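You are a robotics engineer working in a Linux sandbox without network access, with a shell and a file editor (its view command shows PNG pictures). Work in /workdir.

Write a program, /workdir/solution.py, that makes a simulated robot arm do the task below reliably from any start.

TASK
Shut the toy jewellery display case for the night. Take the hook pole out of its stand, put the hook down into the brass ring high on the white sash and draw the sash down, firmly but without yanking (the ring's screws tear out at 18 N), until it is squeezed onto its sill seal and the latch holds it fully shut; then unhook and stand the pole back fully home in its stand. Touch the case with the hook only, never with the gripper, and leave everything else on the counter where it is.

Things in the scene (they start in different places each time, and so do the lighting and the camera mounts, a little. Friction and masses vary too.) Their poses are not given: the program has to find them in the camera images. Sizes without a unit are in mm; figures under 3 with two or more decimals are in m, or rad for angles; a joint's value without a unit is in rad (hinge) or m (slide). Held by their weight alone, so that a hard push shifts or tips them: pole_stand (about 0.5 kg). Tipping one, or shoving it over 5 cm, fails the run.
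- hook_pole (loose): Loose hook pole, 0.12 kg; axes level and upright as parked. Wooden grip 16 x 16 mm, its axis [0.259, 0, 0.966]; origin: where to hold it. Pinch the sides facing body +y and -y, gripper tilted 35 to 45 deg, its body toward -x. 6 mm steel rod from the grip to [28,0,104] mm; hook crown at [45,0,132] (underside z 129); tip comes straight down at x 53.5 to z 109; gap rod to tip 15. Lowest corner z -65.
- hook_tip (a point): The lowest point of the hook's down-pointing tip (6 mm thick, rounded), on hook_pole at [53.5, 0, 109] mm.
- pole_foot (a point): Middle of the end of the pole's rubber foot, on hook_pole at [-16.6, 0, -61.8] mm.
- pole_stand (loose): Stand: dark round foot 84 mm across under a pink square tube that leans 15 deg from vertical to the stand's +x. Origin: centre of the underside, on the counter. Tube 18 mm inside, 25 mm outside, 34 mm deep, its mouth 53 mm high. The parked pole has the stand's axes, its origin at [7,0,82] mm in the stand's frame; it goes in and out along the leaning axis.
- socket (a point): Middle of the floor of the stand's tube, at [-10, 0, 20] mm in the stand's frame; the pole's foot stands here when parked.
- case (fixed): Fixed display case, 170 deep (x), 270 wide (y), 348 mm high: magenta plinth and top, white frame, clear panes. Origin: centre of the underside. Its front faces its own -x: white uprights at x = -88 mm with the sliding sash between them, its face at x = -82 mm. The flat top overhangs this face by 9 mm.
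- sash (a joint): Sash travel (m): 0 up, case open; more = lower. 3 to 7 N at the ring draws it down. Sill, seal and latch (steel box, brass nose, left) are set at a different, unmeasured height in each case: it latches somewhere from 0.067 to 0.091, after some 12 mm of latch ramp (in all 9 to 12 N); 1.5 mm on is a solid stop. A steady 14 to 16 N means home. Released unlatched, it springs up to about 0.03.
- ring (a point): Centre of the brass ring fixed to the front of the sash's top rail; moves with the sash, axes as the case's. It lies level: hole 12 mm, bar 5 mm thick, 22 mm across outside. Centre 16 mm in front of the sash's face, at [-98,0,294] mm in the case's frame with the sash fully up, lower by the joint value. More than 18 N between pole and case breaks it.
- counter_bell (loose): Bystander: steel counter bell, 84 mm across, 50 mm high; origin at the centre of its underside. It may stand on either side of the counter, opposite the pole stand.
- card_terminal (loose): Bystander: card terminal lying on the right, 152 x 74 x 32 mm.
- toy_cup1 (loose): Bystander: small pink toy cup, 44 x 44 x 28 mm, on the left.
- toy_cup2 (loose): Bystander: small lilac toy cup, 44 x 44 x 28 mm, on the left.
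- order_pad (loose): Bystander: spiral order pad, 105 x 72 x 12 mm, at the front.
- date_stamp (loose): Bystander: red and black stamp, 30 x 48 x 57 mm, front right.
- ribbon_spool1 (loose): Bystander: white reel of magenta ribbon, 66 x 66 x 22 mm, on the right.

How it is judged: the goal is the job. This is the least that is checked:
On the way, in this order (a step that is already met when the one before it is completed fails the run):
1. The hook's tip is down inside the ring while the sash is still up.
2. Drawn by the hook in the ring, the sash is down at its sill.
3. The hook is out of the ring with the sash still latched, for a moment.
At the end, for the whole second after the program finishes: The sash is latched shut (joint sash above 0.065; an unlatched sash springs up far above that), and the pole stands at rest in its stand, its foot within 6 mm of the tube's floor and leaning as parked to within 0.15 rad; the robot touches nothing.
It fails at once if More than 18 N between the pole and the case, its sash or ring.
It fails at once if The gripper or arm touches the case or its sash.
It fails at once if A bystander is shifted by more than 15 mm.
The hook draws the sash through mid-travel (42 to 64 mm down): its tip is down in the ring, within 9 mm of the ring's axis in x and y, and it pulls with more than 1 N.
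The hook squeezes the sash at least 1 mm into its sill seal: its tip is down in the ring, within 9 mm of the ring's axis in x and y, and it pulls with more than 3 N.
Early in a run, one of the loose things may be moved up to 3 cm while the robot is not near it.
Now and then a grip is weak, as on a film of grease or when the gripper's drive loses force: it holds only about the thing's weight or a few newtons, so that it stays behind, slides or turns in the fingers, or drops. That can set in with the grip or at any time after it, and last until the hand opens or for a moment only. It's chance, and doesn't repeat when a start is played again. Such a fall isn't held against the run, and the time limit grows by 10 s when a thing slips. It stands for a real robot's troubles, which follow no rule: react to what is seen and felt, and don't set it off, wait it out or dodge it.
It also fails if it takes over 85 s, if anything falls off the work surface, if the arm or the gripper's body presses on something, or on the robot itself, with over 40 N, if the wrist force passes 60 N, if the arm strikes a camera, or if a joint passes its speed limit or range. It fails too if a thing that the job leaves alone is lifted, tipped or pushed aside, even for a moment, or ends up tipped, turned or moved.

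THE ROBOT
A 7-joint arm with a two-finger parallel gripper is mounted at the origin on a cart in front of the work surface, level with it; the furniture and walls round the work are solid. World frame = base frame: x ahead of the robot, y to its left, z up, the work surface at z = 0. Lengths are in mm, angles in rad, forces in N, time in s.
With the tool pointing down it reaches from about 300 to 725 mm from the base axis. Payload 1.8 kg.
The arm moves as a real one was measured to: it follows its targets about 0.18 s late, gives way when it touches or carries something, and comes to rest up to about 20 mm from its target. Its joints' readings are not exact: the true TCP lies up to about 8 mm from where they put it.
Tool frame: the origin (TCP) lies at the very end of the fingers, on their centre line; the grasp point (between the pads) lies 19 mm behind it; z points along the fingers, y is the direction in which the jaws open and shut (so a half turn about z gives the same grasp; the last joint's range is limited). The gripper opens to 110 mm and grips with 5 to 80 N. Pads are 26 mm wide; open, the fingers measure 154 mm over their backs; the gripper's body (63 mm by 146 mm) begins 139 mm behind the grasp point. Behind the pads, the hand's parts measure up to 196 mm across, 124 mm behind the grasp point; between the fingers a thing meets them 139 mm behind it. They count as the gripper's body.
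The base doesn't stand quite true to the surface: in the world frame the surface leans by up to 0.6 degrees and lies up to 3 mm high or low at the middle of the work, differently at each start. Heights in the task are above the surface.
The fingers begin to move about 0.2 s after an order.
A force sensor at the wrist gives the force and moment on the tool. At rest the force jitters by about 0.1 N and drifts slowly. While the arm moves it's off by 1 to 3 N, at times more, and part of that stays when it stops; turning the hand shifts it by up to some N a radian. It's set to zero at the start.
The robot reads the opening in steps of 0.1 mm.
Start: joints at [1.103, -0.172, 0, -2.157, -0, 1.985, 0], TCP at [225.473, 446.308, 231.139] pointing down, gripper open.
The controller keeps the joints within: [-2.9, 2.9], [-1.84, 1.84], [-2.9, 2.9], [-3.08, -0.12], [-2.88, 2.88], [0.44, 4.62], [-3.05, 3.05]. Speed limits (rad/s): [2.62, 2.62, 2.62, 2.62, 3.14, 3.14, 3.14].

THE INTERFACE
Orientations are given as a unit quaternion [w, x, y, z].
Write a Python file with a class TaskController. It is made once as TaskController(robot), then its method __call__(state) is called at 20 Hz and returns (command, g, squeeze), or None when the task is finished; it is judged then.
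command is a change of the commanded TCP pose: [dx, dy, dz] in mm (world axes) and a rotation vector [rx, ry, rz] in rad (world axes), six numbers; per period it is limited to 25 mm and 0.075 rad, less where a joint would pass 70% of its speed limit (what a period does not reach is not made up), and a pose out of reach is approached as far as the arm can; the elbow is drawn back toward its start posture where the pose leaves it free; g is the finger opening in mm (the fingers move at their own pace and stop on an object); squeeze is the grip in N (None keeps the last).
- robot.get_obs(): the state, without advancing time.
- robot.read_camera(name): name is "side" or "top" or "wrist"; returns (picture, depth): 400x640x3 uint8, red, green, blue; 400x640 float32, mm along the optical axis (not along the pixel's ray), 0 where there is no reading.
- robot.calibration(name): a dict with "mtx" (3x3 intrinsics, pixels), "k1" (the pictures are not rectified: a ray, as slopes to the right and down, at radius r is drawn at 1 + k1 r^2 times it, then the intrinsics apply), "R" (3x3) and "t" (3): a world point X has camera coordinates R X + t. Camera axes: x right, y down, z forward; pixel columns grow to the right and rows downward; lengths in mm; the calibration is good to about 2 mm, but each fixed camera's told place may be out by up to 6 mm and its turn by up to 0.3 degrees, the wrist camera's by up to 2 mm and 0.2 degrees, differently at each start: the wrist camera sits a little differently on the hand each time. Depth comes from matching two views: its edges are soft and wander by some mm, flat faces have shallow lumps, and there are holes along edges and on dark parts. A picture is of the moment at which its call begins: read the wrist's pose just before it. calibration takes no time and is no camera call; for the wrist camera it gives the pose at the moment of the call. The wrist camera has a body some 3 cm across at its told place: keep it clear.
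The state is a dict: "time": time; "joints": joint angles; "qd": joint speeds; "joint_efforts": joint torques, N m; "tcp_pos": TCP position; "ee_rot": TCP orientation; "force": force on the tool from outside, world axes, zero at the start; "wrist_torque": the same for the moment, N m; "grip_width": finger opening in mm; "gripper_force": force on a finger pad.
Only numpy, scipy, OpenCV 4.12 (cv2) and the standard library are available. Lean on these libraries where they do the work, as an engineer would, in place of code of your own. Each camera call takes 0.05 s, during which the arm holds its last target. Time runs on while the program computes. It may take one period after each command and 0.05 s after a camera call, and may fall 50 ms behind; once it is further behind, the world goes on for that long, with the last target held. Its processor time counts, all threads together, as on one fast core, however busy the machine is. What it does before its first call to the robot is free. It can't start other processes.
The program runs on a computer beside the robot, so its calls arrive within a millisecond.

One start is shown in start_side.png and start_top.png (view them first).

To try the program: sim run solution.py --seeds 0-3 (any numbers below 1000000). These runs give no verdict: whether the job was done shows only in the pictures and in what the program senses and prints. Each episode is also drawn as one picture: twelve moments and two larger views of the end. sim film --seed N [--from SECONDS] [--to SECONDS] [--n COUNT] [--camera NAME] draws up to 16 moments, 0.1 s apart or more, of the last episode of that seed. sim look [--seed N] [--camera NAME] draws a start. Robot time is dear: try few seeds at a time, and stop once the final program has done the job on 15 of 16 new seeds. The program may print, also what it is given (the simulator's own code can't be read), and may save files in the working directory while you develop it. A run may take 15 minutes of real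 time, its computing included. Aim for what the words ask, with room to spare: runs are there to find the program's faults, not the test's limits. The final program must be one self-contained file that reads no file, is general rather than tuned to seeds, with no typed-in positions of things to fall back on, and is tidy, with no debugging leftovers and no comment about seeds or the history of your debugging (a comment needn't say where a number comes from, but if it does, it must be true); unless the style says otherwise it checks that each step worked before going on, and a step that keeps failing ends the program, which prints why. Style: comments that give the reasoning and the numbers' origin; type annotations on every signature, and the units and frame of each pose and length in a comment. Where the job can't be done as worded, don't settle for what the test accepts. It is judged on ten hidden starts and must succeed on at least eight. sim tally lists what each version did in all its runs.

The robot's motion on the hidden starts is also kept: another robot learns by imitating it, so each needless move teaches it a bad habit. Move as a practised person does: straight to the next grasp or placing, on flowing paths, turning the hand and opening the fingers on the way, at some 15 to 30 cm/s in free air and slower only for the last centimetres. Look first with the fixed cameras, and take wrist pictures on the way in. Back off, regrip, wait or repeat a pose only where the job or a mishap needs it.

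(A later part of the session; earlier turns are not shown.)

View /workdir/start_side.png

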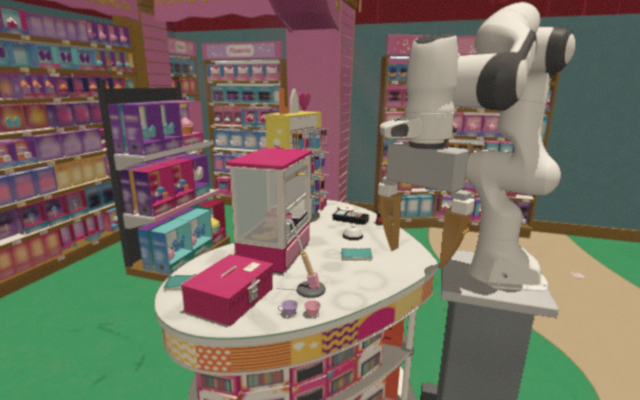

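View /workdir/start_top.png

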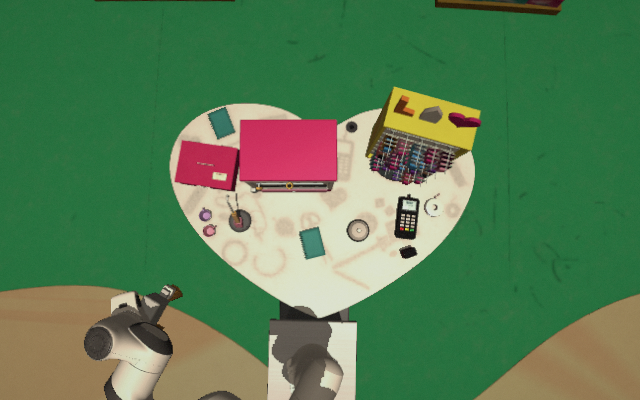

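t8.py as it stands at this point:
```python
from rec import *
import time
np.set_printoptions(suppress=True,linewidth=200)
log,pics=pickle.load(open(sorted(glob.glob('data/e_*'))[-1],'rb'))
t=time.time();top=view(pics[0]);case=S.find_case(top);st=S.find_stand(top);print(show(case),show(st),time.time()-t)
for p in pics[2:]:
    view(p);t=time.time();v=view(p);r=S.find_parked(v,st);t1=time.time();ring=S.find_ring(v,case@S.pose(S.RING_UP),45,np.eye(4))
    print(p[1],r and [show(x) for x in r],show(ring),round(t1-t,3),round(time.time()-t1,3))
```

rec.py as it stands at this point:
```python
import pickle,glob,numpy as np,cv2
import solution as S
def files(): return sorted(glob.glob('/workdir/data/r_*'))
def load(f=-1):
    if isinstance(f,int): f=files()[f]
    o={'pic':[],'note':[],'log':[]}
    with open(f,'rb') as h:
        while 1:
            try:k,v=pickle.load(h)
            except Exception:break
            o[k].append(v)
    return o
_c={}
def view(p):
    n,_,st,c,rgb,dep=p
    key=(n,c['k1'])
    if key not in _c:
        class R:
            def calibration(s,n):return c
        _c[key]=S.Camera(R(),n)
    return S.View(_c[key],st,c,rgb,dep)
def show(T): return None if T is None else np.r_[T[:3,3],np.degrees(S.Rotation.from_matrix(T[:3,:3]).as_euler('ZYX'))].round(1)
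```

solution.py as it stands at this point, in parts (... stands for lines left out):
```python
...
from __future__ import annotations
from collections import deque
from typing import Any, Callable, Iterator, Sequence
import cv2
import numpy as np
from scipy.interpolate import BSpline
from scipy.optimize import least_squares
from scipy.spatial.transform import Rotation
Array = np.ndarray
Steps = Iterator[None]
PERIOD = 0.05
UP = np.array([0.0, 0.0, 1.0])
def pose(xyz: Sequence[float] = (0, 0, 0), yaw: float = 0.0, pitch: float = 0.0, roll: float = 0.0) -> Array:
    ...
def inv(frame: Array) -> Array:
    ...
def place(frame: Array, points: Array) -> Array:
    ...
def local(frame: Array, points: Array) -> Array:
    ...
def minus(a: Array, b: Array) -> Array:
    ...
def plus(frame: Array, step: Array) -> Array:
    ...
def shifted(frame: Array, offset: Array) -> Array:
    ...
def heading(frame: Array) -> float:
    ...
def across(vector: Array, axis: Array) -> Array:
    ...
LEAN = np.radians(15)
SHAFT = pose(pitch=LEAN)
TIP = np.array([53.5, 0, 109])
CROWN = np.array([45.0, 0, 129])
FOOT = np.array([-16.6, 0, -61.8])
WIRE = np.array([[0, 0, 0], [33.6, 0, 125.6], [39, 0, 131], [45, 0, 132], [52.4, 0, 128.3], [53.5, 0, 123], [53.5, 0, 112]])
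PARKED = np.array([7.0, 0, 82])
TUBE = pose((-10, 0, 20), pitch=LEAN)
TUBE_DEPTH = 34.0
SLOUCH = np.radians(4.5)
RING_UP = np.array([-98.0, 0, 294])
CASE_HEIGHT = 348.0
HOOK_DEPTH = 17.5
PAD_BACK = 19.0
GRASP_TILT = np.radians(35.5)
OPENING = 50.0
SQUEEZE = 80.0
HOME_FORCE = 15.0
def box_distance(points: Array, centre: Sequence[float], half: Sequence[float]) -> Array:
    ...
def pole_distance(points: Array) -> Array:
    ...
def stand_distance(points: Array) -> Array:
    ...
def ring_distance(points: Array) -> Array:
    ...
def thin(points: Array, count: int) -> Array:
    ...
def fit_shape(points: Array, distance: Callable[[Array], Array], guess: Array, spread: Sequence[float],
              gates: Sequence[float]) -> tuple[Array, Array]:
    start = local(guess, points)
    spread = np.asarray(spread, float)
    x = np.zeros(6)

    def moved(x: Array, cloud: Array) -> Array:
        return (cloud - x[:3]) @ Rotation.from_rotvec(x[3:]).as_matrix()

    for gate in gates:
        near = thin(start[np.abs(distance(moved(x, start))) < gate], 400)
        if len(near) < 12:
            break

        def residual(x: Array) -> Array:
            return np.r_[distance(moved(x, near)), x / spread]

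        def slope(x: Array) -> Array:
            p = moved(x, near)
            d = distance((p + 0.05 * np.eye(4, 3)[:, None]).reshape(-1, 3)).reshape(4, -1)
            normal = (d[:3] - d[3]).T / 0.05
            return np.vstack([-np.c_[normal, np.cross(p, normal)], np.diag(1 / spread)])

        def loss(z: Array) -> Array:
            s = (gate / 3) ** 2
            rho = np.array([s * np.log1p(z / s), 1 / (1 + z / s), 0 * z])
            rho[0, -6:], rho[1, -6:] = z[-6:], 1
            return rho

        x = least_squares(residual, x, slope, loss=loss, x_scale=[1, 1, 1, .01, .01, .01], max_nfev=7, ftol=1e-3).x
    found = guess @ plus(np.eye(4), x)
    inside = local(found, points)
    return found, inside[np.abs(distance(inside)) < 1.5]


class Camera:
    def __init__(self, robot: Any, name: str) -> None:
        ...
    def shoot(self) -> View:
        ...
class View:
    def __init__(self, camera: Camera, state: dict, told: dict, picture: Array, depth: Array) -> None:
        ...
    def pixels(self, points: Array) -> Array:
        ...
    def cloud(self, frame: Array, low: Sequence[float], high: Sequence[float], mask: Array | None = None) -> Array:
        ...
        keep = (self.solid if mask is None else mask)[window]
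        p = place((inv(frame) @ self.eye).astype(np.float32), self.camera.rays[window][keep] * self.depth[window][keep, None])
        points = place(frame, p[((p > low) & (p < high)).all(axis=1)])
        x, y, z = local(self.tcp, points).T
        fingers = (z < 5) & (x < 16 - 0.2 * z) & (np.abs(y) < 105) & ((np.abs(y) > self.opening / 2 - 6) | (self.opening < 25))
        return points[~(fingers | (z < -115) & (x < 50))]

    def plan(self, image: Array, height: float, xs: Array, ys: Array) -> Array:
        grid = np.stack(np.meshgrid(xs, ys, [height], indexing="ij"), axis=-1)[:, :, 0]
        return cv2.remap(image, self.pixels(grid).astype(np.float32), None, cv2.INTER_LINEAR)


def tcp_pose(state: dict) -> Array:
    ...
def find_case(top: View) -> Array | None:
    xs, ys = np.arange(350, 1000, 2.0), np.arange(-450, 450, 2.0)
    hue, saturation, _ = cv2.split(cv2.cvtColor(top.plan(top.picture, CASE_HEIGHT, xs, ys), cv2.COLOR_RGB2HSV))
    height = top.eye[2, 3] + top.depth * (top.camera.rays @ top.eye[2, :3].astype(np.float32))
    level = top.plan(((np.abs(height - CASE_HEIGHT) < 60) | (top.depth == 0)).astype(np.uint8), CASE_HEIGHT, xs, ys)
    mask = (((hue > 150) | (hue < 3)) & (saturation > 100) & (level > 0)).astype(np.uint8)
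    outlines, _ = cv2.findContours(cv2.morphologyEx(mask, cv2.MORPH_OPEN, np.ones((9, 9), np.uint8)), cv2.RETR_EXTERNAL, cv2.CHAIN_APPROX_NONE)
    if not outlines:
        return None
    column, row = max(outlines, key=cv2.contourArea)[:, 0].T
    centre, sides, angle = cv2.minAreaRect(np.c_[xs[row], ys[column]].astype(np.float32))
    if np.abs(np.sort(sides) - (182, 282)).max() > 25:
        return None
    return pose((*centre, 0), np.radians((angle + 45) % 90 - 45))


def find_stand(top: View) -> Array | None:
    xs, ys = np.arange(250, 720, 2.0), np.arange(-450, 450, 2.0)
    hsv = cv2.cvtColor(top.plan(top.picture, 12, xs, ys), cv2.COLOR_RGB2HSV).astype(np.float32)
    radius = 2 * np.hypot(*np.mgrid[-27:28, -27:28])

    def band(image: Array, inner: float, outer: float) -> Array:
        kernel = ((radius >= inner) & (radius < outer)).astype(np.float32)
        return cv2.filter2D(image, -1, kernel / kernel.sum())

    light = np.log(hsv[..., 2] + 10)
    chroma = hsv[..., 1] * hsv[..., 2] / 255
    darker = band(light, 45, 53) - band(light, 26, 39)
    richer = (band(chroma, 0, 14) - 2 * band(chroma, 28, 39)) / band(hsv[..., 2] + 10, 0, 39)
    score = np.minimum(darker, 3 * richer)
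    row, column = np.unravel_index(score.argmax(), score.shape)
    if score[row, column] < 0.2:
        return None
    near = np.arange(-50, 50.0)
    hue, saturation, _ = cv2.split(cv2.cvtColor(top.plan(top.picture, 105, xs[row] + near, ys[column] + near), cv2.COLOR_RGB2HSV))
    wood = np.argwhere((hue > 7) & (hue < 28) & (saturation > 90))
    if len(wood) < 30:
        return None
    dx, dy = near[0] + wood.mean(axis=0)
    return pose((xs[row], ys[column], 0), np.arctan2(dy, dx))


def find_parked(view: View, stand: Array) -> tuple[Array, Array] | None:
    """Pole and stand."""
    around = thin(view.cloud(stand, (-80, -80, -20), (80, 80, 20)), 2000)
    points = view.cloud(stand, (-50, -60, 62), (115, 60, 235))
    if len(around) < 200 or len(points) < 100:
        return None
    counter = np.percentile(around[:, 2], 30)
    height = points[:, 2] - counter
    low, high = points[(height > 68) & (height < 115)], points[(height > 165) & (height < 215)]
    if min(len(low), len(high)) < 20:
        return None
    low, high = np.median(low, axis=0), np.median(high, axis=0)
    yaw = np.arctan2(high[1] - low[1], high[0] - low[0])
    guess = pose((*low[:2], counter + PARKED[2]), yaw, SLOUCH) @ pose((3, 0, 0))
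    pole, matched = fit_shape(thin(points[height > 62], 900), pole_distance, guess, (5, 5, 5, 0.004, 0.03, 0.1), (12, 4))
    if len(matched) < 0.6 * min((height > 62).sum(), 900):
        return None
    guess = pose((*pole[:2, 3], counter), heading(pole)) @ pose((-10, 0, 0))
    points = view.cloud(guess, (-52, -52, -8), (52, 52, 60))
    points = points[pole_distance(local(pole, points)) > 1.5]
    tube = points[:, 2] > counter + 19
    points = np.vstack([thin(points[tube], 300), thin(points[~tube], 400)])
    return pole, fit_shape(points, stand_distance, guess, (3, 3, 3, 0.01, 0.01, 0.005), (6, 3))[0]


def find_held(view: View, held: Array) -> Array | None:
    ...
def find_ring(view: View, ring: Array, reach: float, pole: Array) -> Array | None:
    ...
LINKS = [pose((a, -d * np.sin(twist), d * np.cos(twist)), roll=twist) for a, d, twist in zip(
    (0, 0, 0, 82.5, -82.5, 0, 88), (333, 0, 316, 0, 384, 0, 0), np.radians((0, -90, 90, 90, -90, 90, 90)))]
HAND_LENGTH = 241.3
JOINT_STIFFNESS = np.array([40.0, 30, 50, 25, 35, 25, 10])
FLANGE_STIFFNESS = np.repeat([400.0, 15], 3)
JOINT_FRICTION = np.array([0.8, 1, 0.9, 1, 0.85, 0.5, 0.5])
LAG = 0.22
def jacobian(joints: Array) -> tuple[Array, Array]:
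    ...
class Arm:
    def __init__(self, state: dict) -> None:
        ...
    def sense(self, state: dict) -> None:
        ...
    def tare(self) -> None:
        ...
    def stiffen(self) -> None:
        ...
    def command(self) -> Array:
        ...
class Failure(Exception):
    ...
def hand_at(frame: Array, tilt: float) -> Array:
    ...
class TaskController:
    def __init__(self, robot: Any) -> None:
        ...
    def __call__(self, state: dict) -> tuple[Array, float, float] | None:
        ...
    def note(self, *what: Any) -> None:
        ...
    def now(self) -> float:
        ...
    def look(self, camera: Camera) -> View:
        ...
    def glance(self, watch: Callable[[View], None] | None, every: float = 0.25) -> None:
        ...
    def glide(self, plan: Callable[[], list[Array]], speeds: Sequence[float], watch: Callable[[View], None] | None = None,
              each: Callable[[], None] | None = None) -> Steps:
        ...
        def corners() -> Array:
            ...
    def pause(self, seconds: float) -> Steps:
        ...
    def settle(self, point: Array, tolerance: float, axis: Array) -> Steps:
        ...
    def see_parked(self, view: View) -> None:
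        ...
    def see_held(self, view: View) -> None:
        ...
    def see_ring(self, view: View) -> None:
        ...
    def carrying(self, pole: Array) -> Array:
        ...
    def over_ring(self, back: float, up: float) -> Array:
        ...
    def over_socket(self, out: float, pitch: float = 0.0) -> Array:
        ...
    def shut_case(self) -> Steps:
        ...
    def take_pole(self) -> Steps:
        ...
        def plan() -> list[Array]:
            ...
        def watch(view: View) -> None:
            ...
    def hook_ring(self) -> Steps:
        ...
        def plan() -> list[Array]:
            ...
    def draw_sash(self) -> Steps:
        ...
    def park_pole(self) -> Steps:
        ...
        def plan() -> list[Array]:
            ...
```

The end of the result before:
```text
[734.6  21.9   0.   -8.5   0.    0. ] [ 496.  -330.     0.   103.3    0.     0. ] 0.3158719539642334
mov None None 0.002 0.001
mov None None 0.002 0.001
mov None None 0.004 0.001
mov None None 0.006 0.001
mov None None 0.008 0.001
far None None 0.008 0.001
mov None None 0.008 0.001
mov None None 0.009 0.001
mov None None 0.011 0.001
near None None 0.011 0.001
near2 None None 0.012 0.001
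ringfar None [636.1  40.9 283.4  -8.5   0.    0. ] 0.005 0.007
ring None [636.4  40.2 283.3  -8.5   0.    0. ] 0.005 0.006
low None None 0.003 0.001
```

```bash
cd /workdir; python3 - <<'E'
s=open('solution.py').read()
i=s.index("def find_stand");j=s.index("def find_parked")
s=s[:i]+'''def find_stand(top: View) -> Array | None:
    xs, ys = np.arange(280, 700, 3.0), np.arange(-450, 450, 3.0)
    hue, saturation, value = cv2.split(cv2.cvtColor(top.plan(top.picture, 12, xs, ys), cv2.COLOR_RGB2HSV))
    dx, dy = 3.0 * np.mgrid[-18:19, -18:19]
    radius, sector = np.hypot(dx, dy), np.floor(np.arctan2(dy, dx) / (np.pi / 4)) % 8

    def mean(image: Array, region: Array) -> Array:
        return cv2.filter2D(image.astype(np.float32), -1, (region / region.sum()).astype(np.float32))

    light = np.log(value + np.float32(10))
    outside, inside = (radius > 44) & (radius < 53), (radius > 27) & (radius < 39)
    darker = np.sort([mean(light, outside & (sector == k)) - mean(light, inside & (sector == k)) for k in range(8)], axis=0)[2]
    warm = ((hue > 150) | (hue < 28)) & (saturation > 65) & (value > 60)
    score = np.minimum(darker, 0.8) * (mean(warm, radius < 16) - mean(warm, inside)).clip(0, 0.5)
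    row, column = np.unravel_index(score.argmax(), score.shape)
    if score[row, column] < 0.05:
        return None
    near = np.arange(-45, 46.0)
    hue, saturation, value = cv2.split(cv2.cvtColor(top.plan(top.picture, 105, xs[row] + near, ys[column] + near), cv2.COLOR_RGB2HSV))
    wood = np.argwhere((hue > 7) & (hue < 28) & (saturation > 90) & (value > 70))
    if len(wood) < 30:
        return None
    dx, dy = near[0] + wood.mean(axis=0)
    print(score.max().round(2), np.where(np.hypot(xs[:,None]-xs[row],ys-ys[column])>40,score,0).max().round(2), len(wood), end=' ')
    return pose((xs[row], ys[column], 0), np.arctan2(dy, dx))


'''+s[j:]
open('solution.py','w').write(s)
E
cat > t9.py <<'E'
from rec import *
np.set_printoptions(suppress=True,linewidth=200)
log,pics=pickle.load(open(sorted(glob.glob('data/e_*'))[-1],'rb'))
for f in ['start_top.png']+['pics/look_%d.png'%i for i in [1,2,3]+list(range(5,17))]:
    p=list(pics[0]);p[4]=cv2.imread(f)[...,::-1].copy();print(f,show(S.find_stand(view(p))))
E
python3 t9.py; OMP_NUM_THREADS=1 python3 t8.py
```

```text
0.39 0.2 727 start_top.png [526. 300.   0. -11.   0.   0.]
0.4 0.28 629 pics/look_1.png [ 514.  -162.     0.    17.4    0.     0. ]
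0.4 0.18 654 pics/look_2.png [ 520.  -153.     0.     2.6    0.     0. ]
0.4 0.23 596 pics/look_3.png [ 490.  -177.     0.    17.2    0.     0. ]
0.38 0.15 582 pics/look_5.png [ 490.  -165.     0.     2.1    0.     0. ]
0.4 0.12 672 pics/look_6.png [466.  306.    0.  -16.8   0.    0. ]
0.22 0.05 326 pics/look_7.png [529.  264.    0.    2.8   0.    0. ]
0.4 0.12 570 pics/look_8.png [ 505. -117.    0.  -20.    0.    0.]
0.4 0.13 709 pics/look_9.png [460.  285.    0.  -15.3   0.    0. ]
0.4 0.15 580 pics/look_10.png [478.  258.    0.  -13.2   0.    0. ]
0.35 0.3 577 pics/look_11.png [ 517.  -162.     0.    -4.9    0.     0. ]
0.35 0.19 659 pics/look_12.png [505.  285.    0.   -4.5   0.    0. ]
0.4 0.17 515 pics/look_13.png [ 493. -168.    0.   14.    0.    0.]
0.38 0.18 405 pics/look_14.png [ 499.  -150.     0.    22.4    0.     0. ]
0.4 0.23 717 pics/look_15.png [472.  282.    0.  -11.2   0.    0. ]
0.18 0.05 190 pics/look_16.png [490.  306.    0.    6.8   0.    0. ]
0.4 0.27 673 [734.6  21.9   0.   -8.5   0.    0. ] [ 511.  -156.     0.    -0.1    0.     0. ] 0.4741547107696533
mov None None 0.004 0.001
mov None None 0.005 0.001
mov None None 0.01 0.001
mov [array([ 524.2, -162.4,   89.7,  -11.6,    4.4,    0.1]), array([ 514.8, -160.5,    8.1,  -11.7,   -0.5,   -0.4])] None 0.054 0.002
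mov [array([ 521.9, -162.8,   88.2,  -11.6,    4.6,    0. ]), array([ 512.4, -161.6,    6.7,  -11.6,   -0.5,   -0.4])] None 0.053 0.002
far [array([ 521.9, -162.5,   88.1,  -11.7,    4.6,    0.1]), array([ 512.5, -162.3,    6.8,  -11.7,   -0.5,   -0.4])] None 0.052 0.002
mov [array([ 521.6, -162.7,   88.2,  -11.2,    4.6,    0.1]), array([ 511.9, -161.8,    6.7,  -11.1,   -0.3,   -0.3])] None 0.05 0.002
mov [array([ 522.2, -159.9,   88.4,  -12.3,    4.5,   -0.1]), array([ 511.9, -158.9,    6.9,  -12.3,   -0.3,   -0.4])] None 0.054 0.002
mov [array([ 522.5, -158.7,   87.9,  -11.6,    4.5,   -0. ]), array([ 512.9, -154.4,    6.3,  -11.7,   -0.4,   -0.4])] None 0.068 0.002
near [array([ 522.6, -157.2,   87.6,  -13.6,    4.4,   -0.1]), array([ 512.7, -154.2,    6.1,  -13.6,   -0.4,   -0.3])] None 0.071 0.002
near2 [array([ 522.4, -157.2,   87.3,  -12.8,    4.4,    0. ]), array([ 512.8, -154.2,    6.1,  -12.9,   -0.4,   -0.1])] None 0.063 0.002
ringfar [array([ 526.6, -159.1,   90.7,  -11.8,    4.2,    0.1]), array([ 516.1, -157.5,    9.3,  -12.1,   -0.6,   -0.6])] [636.1  40.9 283.4  -8.5   0.    0. ] 0.056 0.009
ring [array([ 525.4, -159.8,   90.3,  -12.2,    4.4,    0.2]), array([ 515.2, -157.8,    8.8,  -12.2,   -0.7,   -0.7])] [636.4  40.2 283.3  -8.5   0.    0. ] 0.058 0.009
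low None None 0.015 0.001
```

```bash
cd /workdir; sed -i "s/top.plan(top.picture, 105,/top.plan(top.picture, 88,/; s/len(wood), end=' ')/len(wood), (lambda i:(xs[i[0]],ys[i[1]]))(np.unravel_index(np.where(np.hypot(xs[:,None]-xs[row],ys-ys[column])>40,score,0).argmax(),score.shape)), end=' ')/" solution.py; python3 t9.py | sed 's/np.float64//g'; OMP_NUM_THREADS=1 python3 -m cProfile -s cumtime t8.py | grep -E "solution|least_sq|svd|ncalls|filter2D|sort" | head -30
```

```text
0.39 0.2 743 ((694.0), (-318.0)) start_top.png [526.  300.    0.    8.7   0.    0. ]
0.4 0.28 647 ((529.0), (-309.0)) pics/look_1.png [ 514.  -162.     0.     5.9    0.     0. ]
0.4 0.18 676 ((523.0), (-318.0)) pics/look_2.png [ 520. -153.    0.   -5.    0.    0.]
0.4 0.23 607 ((520.0), (-324.0)) pics/look_3.png [ 490. -177.    0.    6.    0.    0.]
0.38 0.15 597 ((691.0), (-309.0)) pics/look_5.png [ 490.  -165.     0.    -7.6    0.     0. ]
0.4 0.12 684 ((508.0), (-312.0)) pics/look_6.png [466.  306.    0.   -0.4   0.    0. ]
0.22 0.05 327 ((511.0), (-309.0)) pics/look_7.png [529. 264.   0.  15.   0.   0.]
0.4 0.12 598 ((526.0), (-294.0)) pics/look_8.png [ 505.  -117.     0.   -24.6    0.     0. ]
0.4 0.13 721 ((697.0), (6.0)) pics/look_9.png [460.  285.    0.   -2.8   0.    0. ]
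0.4 0.15 598 ((691.0), (-339.0)) pics/look_10.png [478.  258.    0.    0.6   0.    0. ]
0.35 0.3 602 ((520.0), (-291.0)) pics/look_11.png [ 517.  -162.     0.   -17.3    0.     0. ]
0.35 0.19 676 ((481.0), (-327.0)) pics/look_12.png [505.  285.    0.   10.1   0.    0. ]
0.4 0.17 528 ((697.0), (-312.0)) pics/look_13.png [ 493.  -168.     0.    -0.1    0.     0. ]
0.38 0.18 416 ((526.0), (-330.0)) pics/look_14.png [ 499.  -150.     0.    11.9    0.     0. ]
0.4 0.23 740 ((493.0), (-324.0)) pics/look_15.png [472.  282.    0.    2.5   0.    0. ]
0.18 0.05 190 ((697.0), (207.0)) pics/look_16.png [490.  306.    0.   14.9   0.    0. ]
   ncalls  tottime  percall  cumtime  percall filename:lineno(function)
       14    0.006    0.000    0.633    0.045 solution.py:253(find_parked)
        1    0.000    0.000    0.584    0.584 solution.py:1(<module>)
       22    0.003    0.000    0.428    0.019 solution.py:117(fit_shape)
       44    0.004    0.000    0.383    0.009 least_squares.py:266(least_squares)
      384    0.001    0.000    0.264    0.001 least_squares.py:262(__call__)
        1    0.004    0.004    0.214    0.214 solution.py:226(find_stand)
       18    0.001    0.000    0.200    0.011 solution.py:232(mean)
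       18    0.198    0.011    0.198    0.011 {filter2D}
      192    0.012    0.000    0.187    0.001 solution.py:134(slope)
      214    0.063    0.000    0.176    0.001 solution.py:89(pole_distance)
       52    0.093    0.002    0.169    0.003 solution.py:186(cloud)
        4    0.002    0.000    0.143    0.036 solution.py:198(plan)
        1    0.004    0.004    0.143    0.143 solution.py:210(find_case)
       56    0.078    0.001    0.137    0.002 solution.py:180(pixels)
      880    0.033    0.000    0.110    0.000 solution.py:84(box_distance)
      226    0.011    0.000    0.090    0.000 solution.py:101(stand_distance)
      192    0.001    0.000    0.076    0.000 solution.py:131(residual)
      630    0.062    0.000    0.062    0.000 solution.py:35(local)
       29    0.015    0.001    0.052    0.002 solution.py:171(__init__)
       14    0.002    0.000    0.035    0.003 solution.py:286(find_ring)
        2    0.011    0.006    0.032    0.016 solution.py:153(__init__)
      156    0.030    0.000    0.030    0.000 solution.py:31(place)
      148    0.013    0.000    0.023    0.000 _decomp_svd.py:16(svd)
      428    0.018    0.000    0.018    0.000 solution.py:123(moved)
      384    0.004    0.000    0.014    0.000 least_squares.py:243(loss_function)
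        1    0.000    0.000    0.009    0.009 _svds.py:1(<module>)
      384    0.008    0.000    0.009    0.000 solution.py:140(loss)
       88    0.002    0.000    0.007    0.000 solution.py:113(thin)
       69    0.004    0.000    0.007    0.000 solution.py:20(pose)
```

```bash
cd /workdir; python3 - <<'E'
import re
s=open('solution.py').read()
s=re.sub(r"    print\(score.max.*\n","",s)
s=s.replace("""    row, column = np.unravel_index(score.argmax()""","""    height = top.plan(top.heights(), 60, xs, ys)
    score *= (mean(height > 55, radius < 30) > 0.03) & (mean(height > 55, outside) < 0.25)
    row, column = np.unravel_index(score.argmax()""")
s=s.replace("""    height = top.eye[2, 3] + top.depth * (top.camera.rays @ top.eye[2, :3].astype(np.float32))
    level = top.plan(((np.abs(height - CASE_HEIGHT) < 60) | (top.depth == 0)).astype(np.uint8), CASE_HEIGHT, xs, ys)
""","""    level = np.abs(top.plan(top.heights(), CASE_HEIGHT, xs, ys) - CASE_HEIGHT) < 150
""").replace("(level > 0)","level").replace("np.arange(350, 1000, 2.0), np.arange(-450, 450, 2.0)","np.arange(450, 950, 2.5), np.arange(-350, 350, 2.5)")
s=s.replace("""    def plan(self, image""","""    def heights(self) -> Array:
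        depth = np.where(self.depth > 0, self.depth, cv2.dilate(self.depth, np.ones((3, 3), np.uint8)))
        height = self.eye[2, 3] + depth * (self.camera.rays @ self.eye[2, :3].astype(np.float32))
        return np.where(depth > 0, height, 0).astype(np.float32)

    def plan(self, image""")
s=s.replace("< gate], 400)","< gate], 300)").replace("max_nfev=7","max_nfev=5")
open('solution.py','w').write(s)
E
OMP_NUM_THREADS=1 python3 t8.py | head -6
cat > go.sh <<'E'
#!/bin/bash
cd /workdir; cat solution.py ${2:+$2} devtail.py > dev.py; sim run dev.py --seeds $1
E
chmod +x go.sh; ./go.sh 0-0
```

```text
[734.   22.4   0.   -8.3   0.    0. ] [ 511.  -156.     0.    -9.9    0.     0. ] 0.4445061683654785
mov None None 0.004 0.001
mov None None 0.005 0.001
mov None None 0.01 0.001
mov [array([ 524.3, -162.2,   89.6,  -11.8,    4.3,    0.1]), array([ 514.6, -160.6,    8.1,  -11.9,   -0.4,   -0.4])] None 0.052 0.002
mov [array([ 521.9, -163.3,   88.2,  -11. ,    4.5,    0.1]), array([ 512.5, -161.1,    6.7,  -11. ,   -0.4,   -0.4])] None 0.044 0.002
seed 0: stopped at 12.93 s: the program stopped with an error, or used up its computing time (12.93 s, 0.13 s of it while the program computed)
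  peaks (forces smoothed over 0.04 s; joint_speed as a share of its limit): {'wrist_N': 13.65, 'joint_speed': 0.35}
  printed:
    Traceback (most recent call last):
      File "/workdir/dev.py", line 639, in __call__
        t0 = _tm.process_time(); out = _Base.__call__(s, st); a = s.arm
                                       ~~~~~~~~~~~~~~^^^^^^^
      File "/workdir/dev.py", line 408, in __call__
        next(self.job)
        ~~~~^^^^^^^^^^
      File "/workdir/dev.py", line 520, in shut_case
        yield from self.draw_sash()
      File "/workdir/dev.py", line 581, in draw_sash
        self.see_ring(self.look(self.wrist))
                      ~~~~~~~~~^^^^^^^^^^^^
      File "/workdir/dev.py", line 424, in look
        view = camera.shoot()
      File "/workdir/dev.py", line 167, in shoot
        return View(self, state, told, *self.robot.read_camera(self.name))
                                        ~~~~~~~~~~~~~~~~~~~~~~^^^^^^^^^^^
      File "/workdir/dev.py", line 630, in read_camera
        _pk.dump(('pic', (n, '', st, c, im[0], im[1])), s.pics, protocol=5); s.pics.flush(); return im
        ~~~~~~~~^^^^^^^^^^^^^^^^^^^^^^^^^^^^^^^^^^^^^^^^^^^^^^^^^^^^^^^^^^^
    OSError: [Errno 27] File too large
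    /workdir/data/r_1799217391376_1691.pkl
    5.88 grasped 13.35
    5.88 pull_yaw 0.31 0.06 -0.14
    8.53 over ring
seed 0 drawn, picture: /workdir/pics/film_4_0.png
1 run
```

```bash
cd /workdir; ls -la data; df -h . | tail -1; python3 - <<'E'
s=open('devtail.py').read()
s=s.replace("_pk.dump(('pic', (n, '', st, c, im[0], im[1])), s.pics, protocol=5); s.pics.flush(); return im",
"f = s.pics.name.replace('/r_', '/p_') + '_%07.2f%s' % (st['time'], n)\n        with open(f, 'wb') as h: _pk.dump((n, '', st, c, im[0], im[1]), h, protocol=5)\n        return im")
open('devtail.py','w').write(s)
s=open('rec.py').read()
s=s.replace("    return o\n","    o['pic']+=[pickle.load(open(p,'rb')) for p in sorted(glob.glob(f.replace('/r_','/p_')+'_*'))] if pics else []\n    return o\n").replace("def load(f=-1)","def load(f=-1,pics=True)")
open('rec.py','w').write(s)
E
cat > rep.py <<'E'
from rec import *
import sys,plot
np.set_printoptions(suppress=True,linewidth=200)
k=int(sys.argv[1]);t0,t1=(float(sys.argv[2]),float(sys.argv[3])) if len(sys.argv)>3 else (0,999)
d=load(k,False);L=[l for l in d['log'] if t0<=l['time']<=t1];g=lambda k:np.array([l[k] for l in L]);t=g('time')
for tt,w in d['note']:
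    if t0<=tt<=t1 and '-q' not in sys.argv:
        if w[0]=='parked':print('%.2f'%tt,w[0],w[1] and [show(x) for x in w[1]])
        elif w[0]=='held':print('%.2f'%tt,w[0],None if w[1] is None else show(S.hand_at(np.eye(4),np.radians(40))@w[1]))
        elif w[0] in('ring','stand'):print('%.2f'%tt,'      '*8,w[0],show(w[1]))
        else: print('%.2f'%tt,*w)
plot.panels(t,[('F',g('F')),('err',g('err')[:,:3].clip(-8,8)),('rerr',np.degrees(g('err')[:,3:])),('v',np.gradient(g('tcp_pos'),t,axis=0)),('q',g('joints')),('grip',np.c_[g('grip_width').clip(0,60),g('gripper_force')]),('cpu',g('cpu').clip(0,.15))],H=220)
E
python3 rep.py -1
```

View /workdir/v.png

```text
total 99096
drwxr-xr-x 2 agent agent     4096 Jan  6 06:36 .
drwxr-xr-x 4 agent agent     4096 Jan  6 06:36 ..
-rw-r--r-- 1 agent agent 28977736 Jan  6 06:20 e_1799216362696.pkl
-rw-r--r-- 1 agent agent  5377993 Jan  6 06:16 g_1799216190541.pkl
-rw-r--r-- 1 agent agent 67108864 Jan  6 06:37 r_1799217391376_1691.pkl
/dev/vda        252G  2.2G   79G   3% /
0.38 parked None
0.68 parked None
0.98 parked None
1.28 parked None
1.58 parked None
1.88 parked None
2.18 parked None
2.48 parked [array([ 527.2, -161.9,   91. ,  -12.5,    4. ,    0.2]), array([ 517.8, -159.4,    8.9,  -12.6,   -0.4,    0.1])]
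2.78 parked [array([ 525.5, -161.7,   90. ,  -12.4,    4.2,    0.4]), array([ 515.6, -159.6,    8.5,  -12.7,   -0.8,   -0.6])]
3.08 parked [array([ 523.4, -162.3,   89.1,  -11.5,    4.4,    0.1]), array([ 513.3, -160.2,    7.6,  -11.6,   -0.4,   -0.3])]
3.38 parked [array([ 522.6, -160.9,   88.2,  -13.4,    4.3,   -0.2]), array([ 512.1, -160.8,    6.9,  -13.3,   -0.5,   -0.6])]
3.68 parked [array([ 522. , -159.1,   88.1,  -11.8,    4.5,    0. ]), array([ 512.1, -155.8,    6.7,  -11.9,   -0.5,   -0.2])]
3.98 parked [array([ 522.1, -157.5,   88. ,  -11.9,    4.6,    0.1]), array([ 512.3, -153.6,    6.6,  -12. ,   -0.4,   -0.2])]
4.28 parked [array([ 522.4, -156.6,   88. ,  -13.2,    4.5,    0. ]), array([ 512.7, -152.9,    6.5,  -13.2,   -0.4,    0.1])]
4.58 parked [array([ 522.2, -156.4,   87.9,  -14. ,    4.6,   -0.1]), array([ 512.2, -154.1,    6.4,  -13.9,   -0.3,   -0. ])]
4.88 parked [array([ 522.2, -156.3,   87.7,  -13.2,    4.5,   -0.1]), array([ 511.9, -155.2,    6.3,  -13.1,   -0.3,   -0.3])]
5.18 parked [array([ 521.9, -156.3,   87.6,  -12.8,    4.6,   -0. ]), array([ 512. , -153.3,    6.2,  -12.8,   -0.3,    0.1])]
5.48 parked [array([ 521.7, -156.4,   87.6,  -12. ,    4.6,    0.1]), array([ 511.8, -153.1,    6.1,  -12.1,   -0.2,   -0.1])]
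5.88 held [-1.1 -0.1  1.9  1.  -0.1  0.2]
5.88 grasped 13.35
5.88 pull_yaw 0.3058457533551009 0.057207375193211604 -0.1441542466448991
6.18 held [-1.1 -0.3  1.8  1.  -0.1  0.2]
6.18                                                  ring None
6.48 held [-1.3 -0.2  2.1  1.   0.1  0.2]
6.48                                                  ring None
6.78 held [-1.2 -0.5  1.9  1.  -0.1  0.1]
6.78                                                  ring None
7.08 held [-0.9 -0.2  1.8  1.  -0.2  0.1]
7.08                                                  ring None
7.38 held [-1.1 -0.3  2.   1.  -0.1  0.2]
7.38                                                  ring [633.1  40.3 281.5  -8.3   0.    0. ]
7.68 held [-1.2  0.1  1.9  1.  -0.1  0.4]
7.68                                                  ring [634.2  39.8 282.5  -8.3   0.    0. ]
7.98 held [-1.1 -0.2  1.9  1.  -0.1  0.3]
7.98                                                  ring [634.6  40.  283.2  -8.3   0.    0. ]
8.28 held [-0.8 -0.2  1.8  1.  -0.3  0.3]
8.28                                                  ring [635.4  40.3 283.6  -8.3   0.    0. ]
8.53 over ring
8.68 held [-1.2 -0.   1.9  1.  -0.1  0.4]
8.68                                                  ring [635.7  40.  283.   -8.3   0.    0. ]
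9.08 held [-1.2  0.1  1.9  1.  -0.1  0.3]
9.08                                                  ring [635.8  40.1 282.9  -8.3   0.    0. ]
9.48 held [-1.4  0.   1.9  1.   0.1  0.4]
9.48                                                  ring [634.9  40.6 282.5  -8.3   0.    0. ]
9.88 held [-1.3 -0.   1.6  1.  -0.1  0.4]
9.88                                                  ring [634.9  40.7 280.1  -8.3   0.    0. ]
10.28 held [-1.5 -0.2  2.   1.   0.4  0.4]
10.28                                                  ring [634.9  40.8 264.4  -8.3   0.    0. ]
10.68 held [-1.  -0.1  1.9  1.  -0.3  0.3]
10.68                                                  ring [635.   41.1 250.3  -8.3   0.    0. ]
11.08 held [-1.3  0.   2.   1.  -0.1  0.3]
11.08                                                  ring [635.2  41.1 236.6  -8.3   0.    0. ]
11.73 held [-1.3 -0.2  1.8  1.  -0.2  0.2]
11.73                                                  ring [635.   41.  225.8  -8.3   0.    0. ]
12.78 held [-1.  -0.3  2.2  1.  -0.6  0.2]
12.78                                                  ring [635.1  41.  221.1  -8.3   0.    0. ]
```

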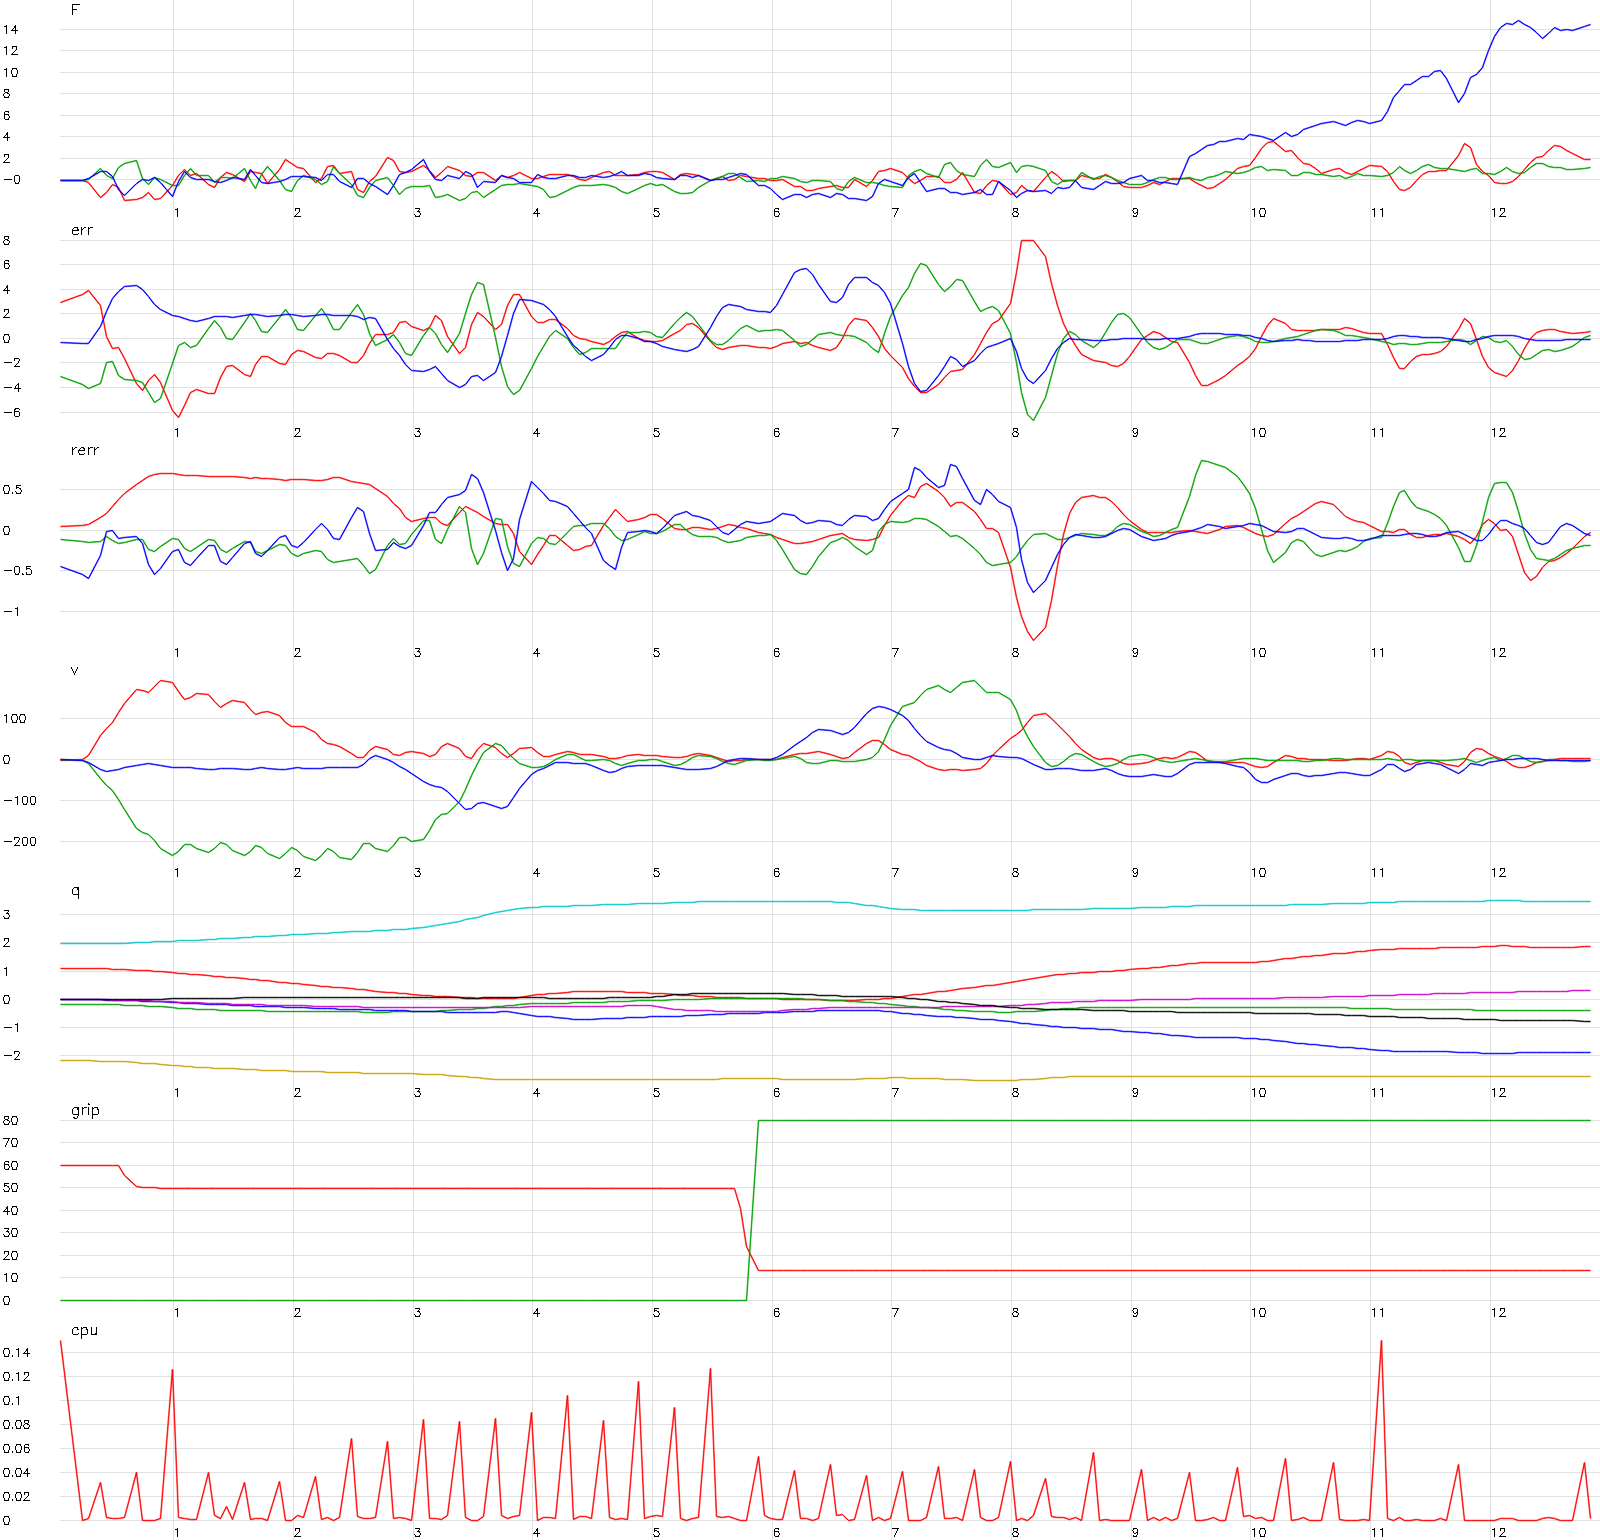

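```bash
cd /workdir; rm data/r_*; ./go.sh 0-0; ./go.sh 6-6; python3 rep.py -2 12 30
```

View /workdir/v.png

```text
seed 0: ran (19.56 s, 0.26 s of it while the program computed)
  peaks (forces smoothed over 0.04 s; joint_speed as a share of its limit): {'wrist_N': 14.16, 'joint_speed': 0.5}
  printed:
    /workdir/data/r_1799217469667_1758.pkl
    6.01 grasped 13.35
    6.01 pull_yaw 0.31 0.06 -0.14
    9.31 over ring
    13.91 home
    14.46 unloaded
    17.61 over socket
    18.26 seated [ 2.15  1.81 34.61]
    Giving up: not seated
seed 0 drawn, picture: /workdir/pics/film_5_0.png
1 run
seed 6: ran (7.4 s, 0.25 s of it while the program computed)
  peaks (forces smoothed over 0.04 s; joint_speed as a share of its limit): {'wrist_N': 1.43, 'joint_speed': 0.64}
  printed:
    /workdir/data/r_1799217568689_1780.pkl
    5.20 grasped 13.35
    5.20 pull_yaw -0.3 0.05 -0.03
    Giving up: lost the pole
seed 6 drawn, picture: /workdir/pics/film_6_6.png
1 run
12.16 held [-1.6 -0.3  1.4 -0.1 -0.3  0.2]
12.16                                                  ring [635.1  40.9 231.   -8.3   0.    0. ]
12.56 held [-1.5 -0.2  1.2 -0.1 -0.1  0.1]
12.56                                                  ring [635.1  40.9 225.4  -8.3   0.    0. ]
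13.61 held [-1.5 -0.3  1.4 -0.1 -0.8  0.2]
13.61                                                  ring [635.4  40.9 221.3  -8.3   0.    0. ]
13.91 held [-1.7  0.   1.4 -0.1 -0.9  0.2]
13.91                                                  ring [635.3  40.9 221.2  -8.3   0.    0. ]
13.91 home
14.46 unloaded
14.51 held [-1.4 -0.2  1.2 -0.1 -0.3  0.1]
14.51                                                  ring [635.5  40.8 223.6  -8.3   0.    0. ]
14.81 held [-1.5 -0.2  1.3 -0.1 -0.4  0.2]
14.81                                                  ring [635.9  41.1 223.9  -8.3   0.    0. ]
15.11 held [-1.5 -0.2  1.4 -0.1 -0.4  0.2]
15.11                                                  ring [636.3  40.5 224.   -8.3   0.    0. ]
15.41 held [-1.5 -0.2  1.3 -0.1 -0.4  0.2]
15.41                                                  ring None
15.71 held [-1.6 -0.3  1.4 -0.1 -0.4  0.2]
15.71                                                  ring [636.2  40.  224.3  -8.3   0.    0. ]
16.01 held [-1.4 -0.2  1.2 -0.1 -0.4  0.2]
16.01                                                  ring [635.6  40.2 224.   -8.3   0.    0. ]
16.31 held [-1.5 -0.3  1.4 -0.1 -0.3  0.2]
16.31                                                  ring [635.   39.9 223.5  -8.3   0.    0. ]
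16.61 held [-1.6 -0.1  1.2 -0.1 -0.4  0.2]
16.61                                                  ring [634.5  40.2 223.1  -8.3   0.    0. ]
16.91 held [-1.5 -0.2  1.4 -0.1 -0.3  0.2]
16.91                                                  ring None
17.21 held [-1.4 -0.1  1.4 -0.1 -0.4  0.2]
17.21                                                  ring None
17.51 held [-1.4 -0.   1.4 -0.1 -0.5  0.3]
17.51                                                  ring None
17.61 held [-1.5  0.   1.4 -0.1 -0.4  0.3]
17.61 over socket
18.16 held [-1.6  0.2  1.5 -0.1 -0.2  0.4]
18.26 seated [ 2.15020734  1.80538472 34.61359266]
```

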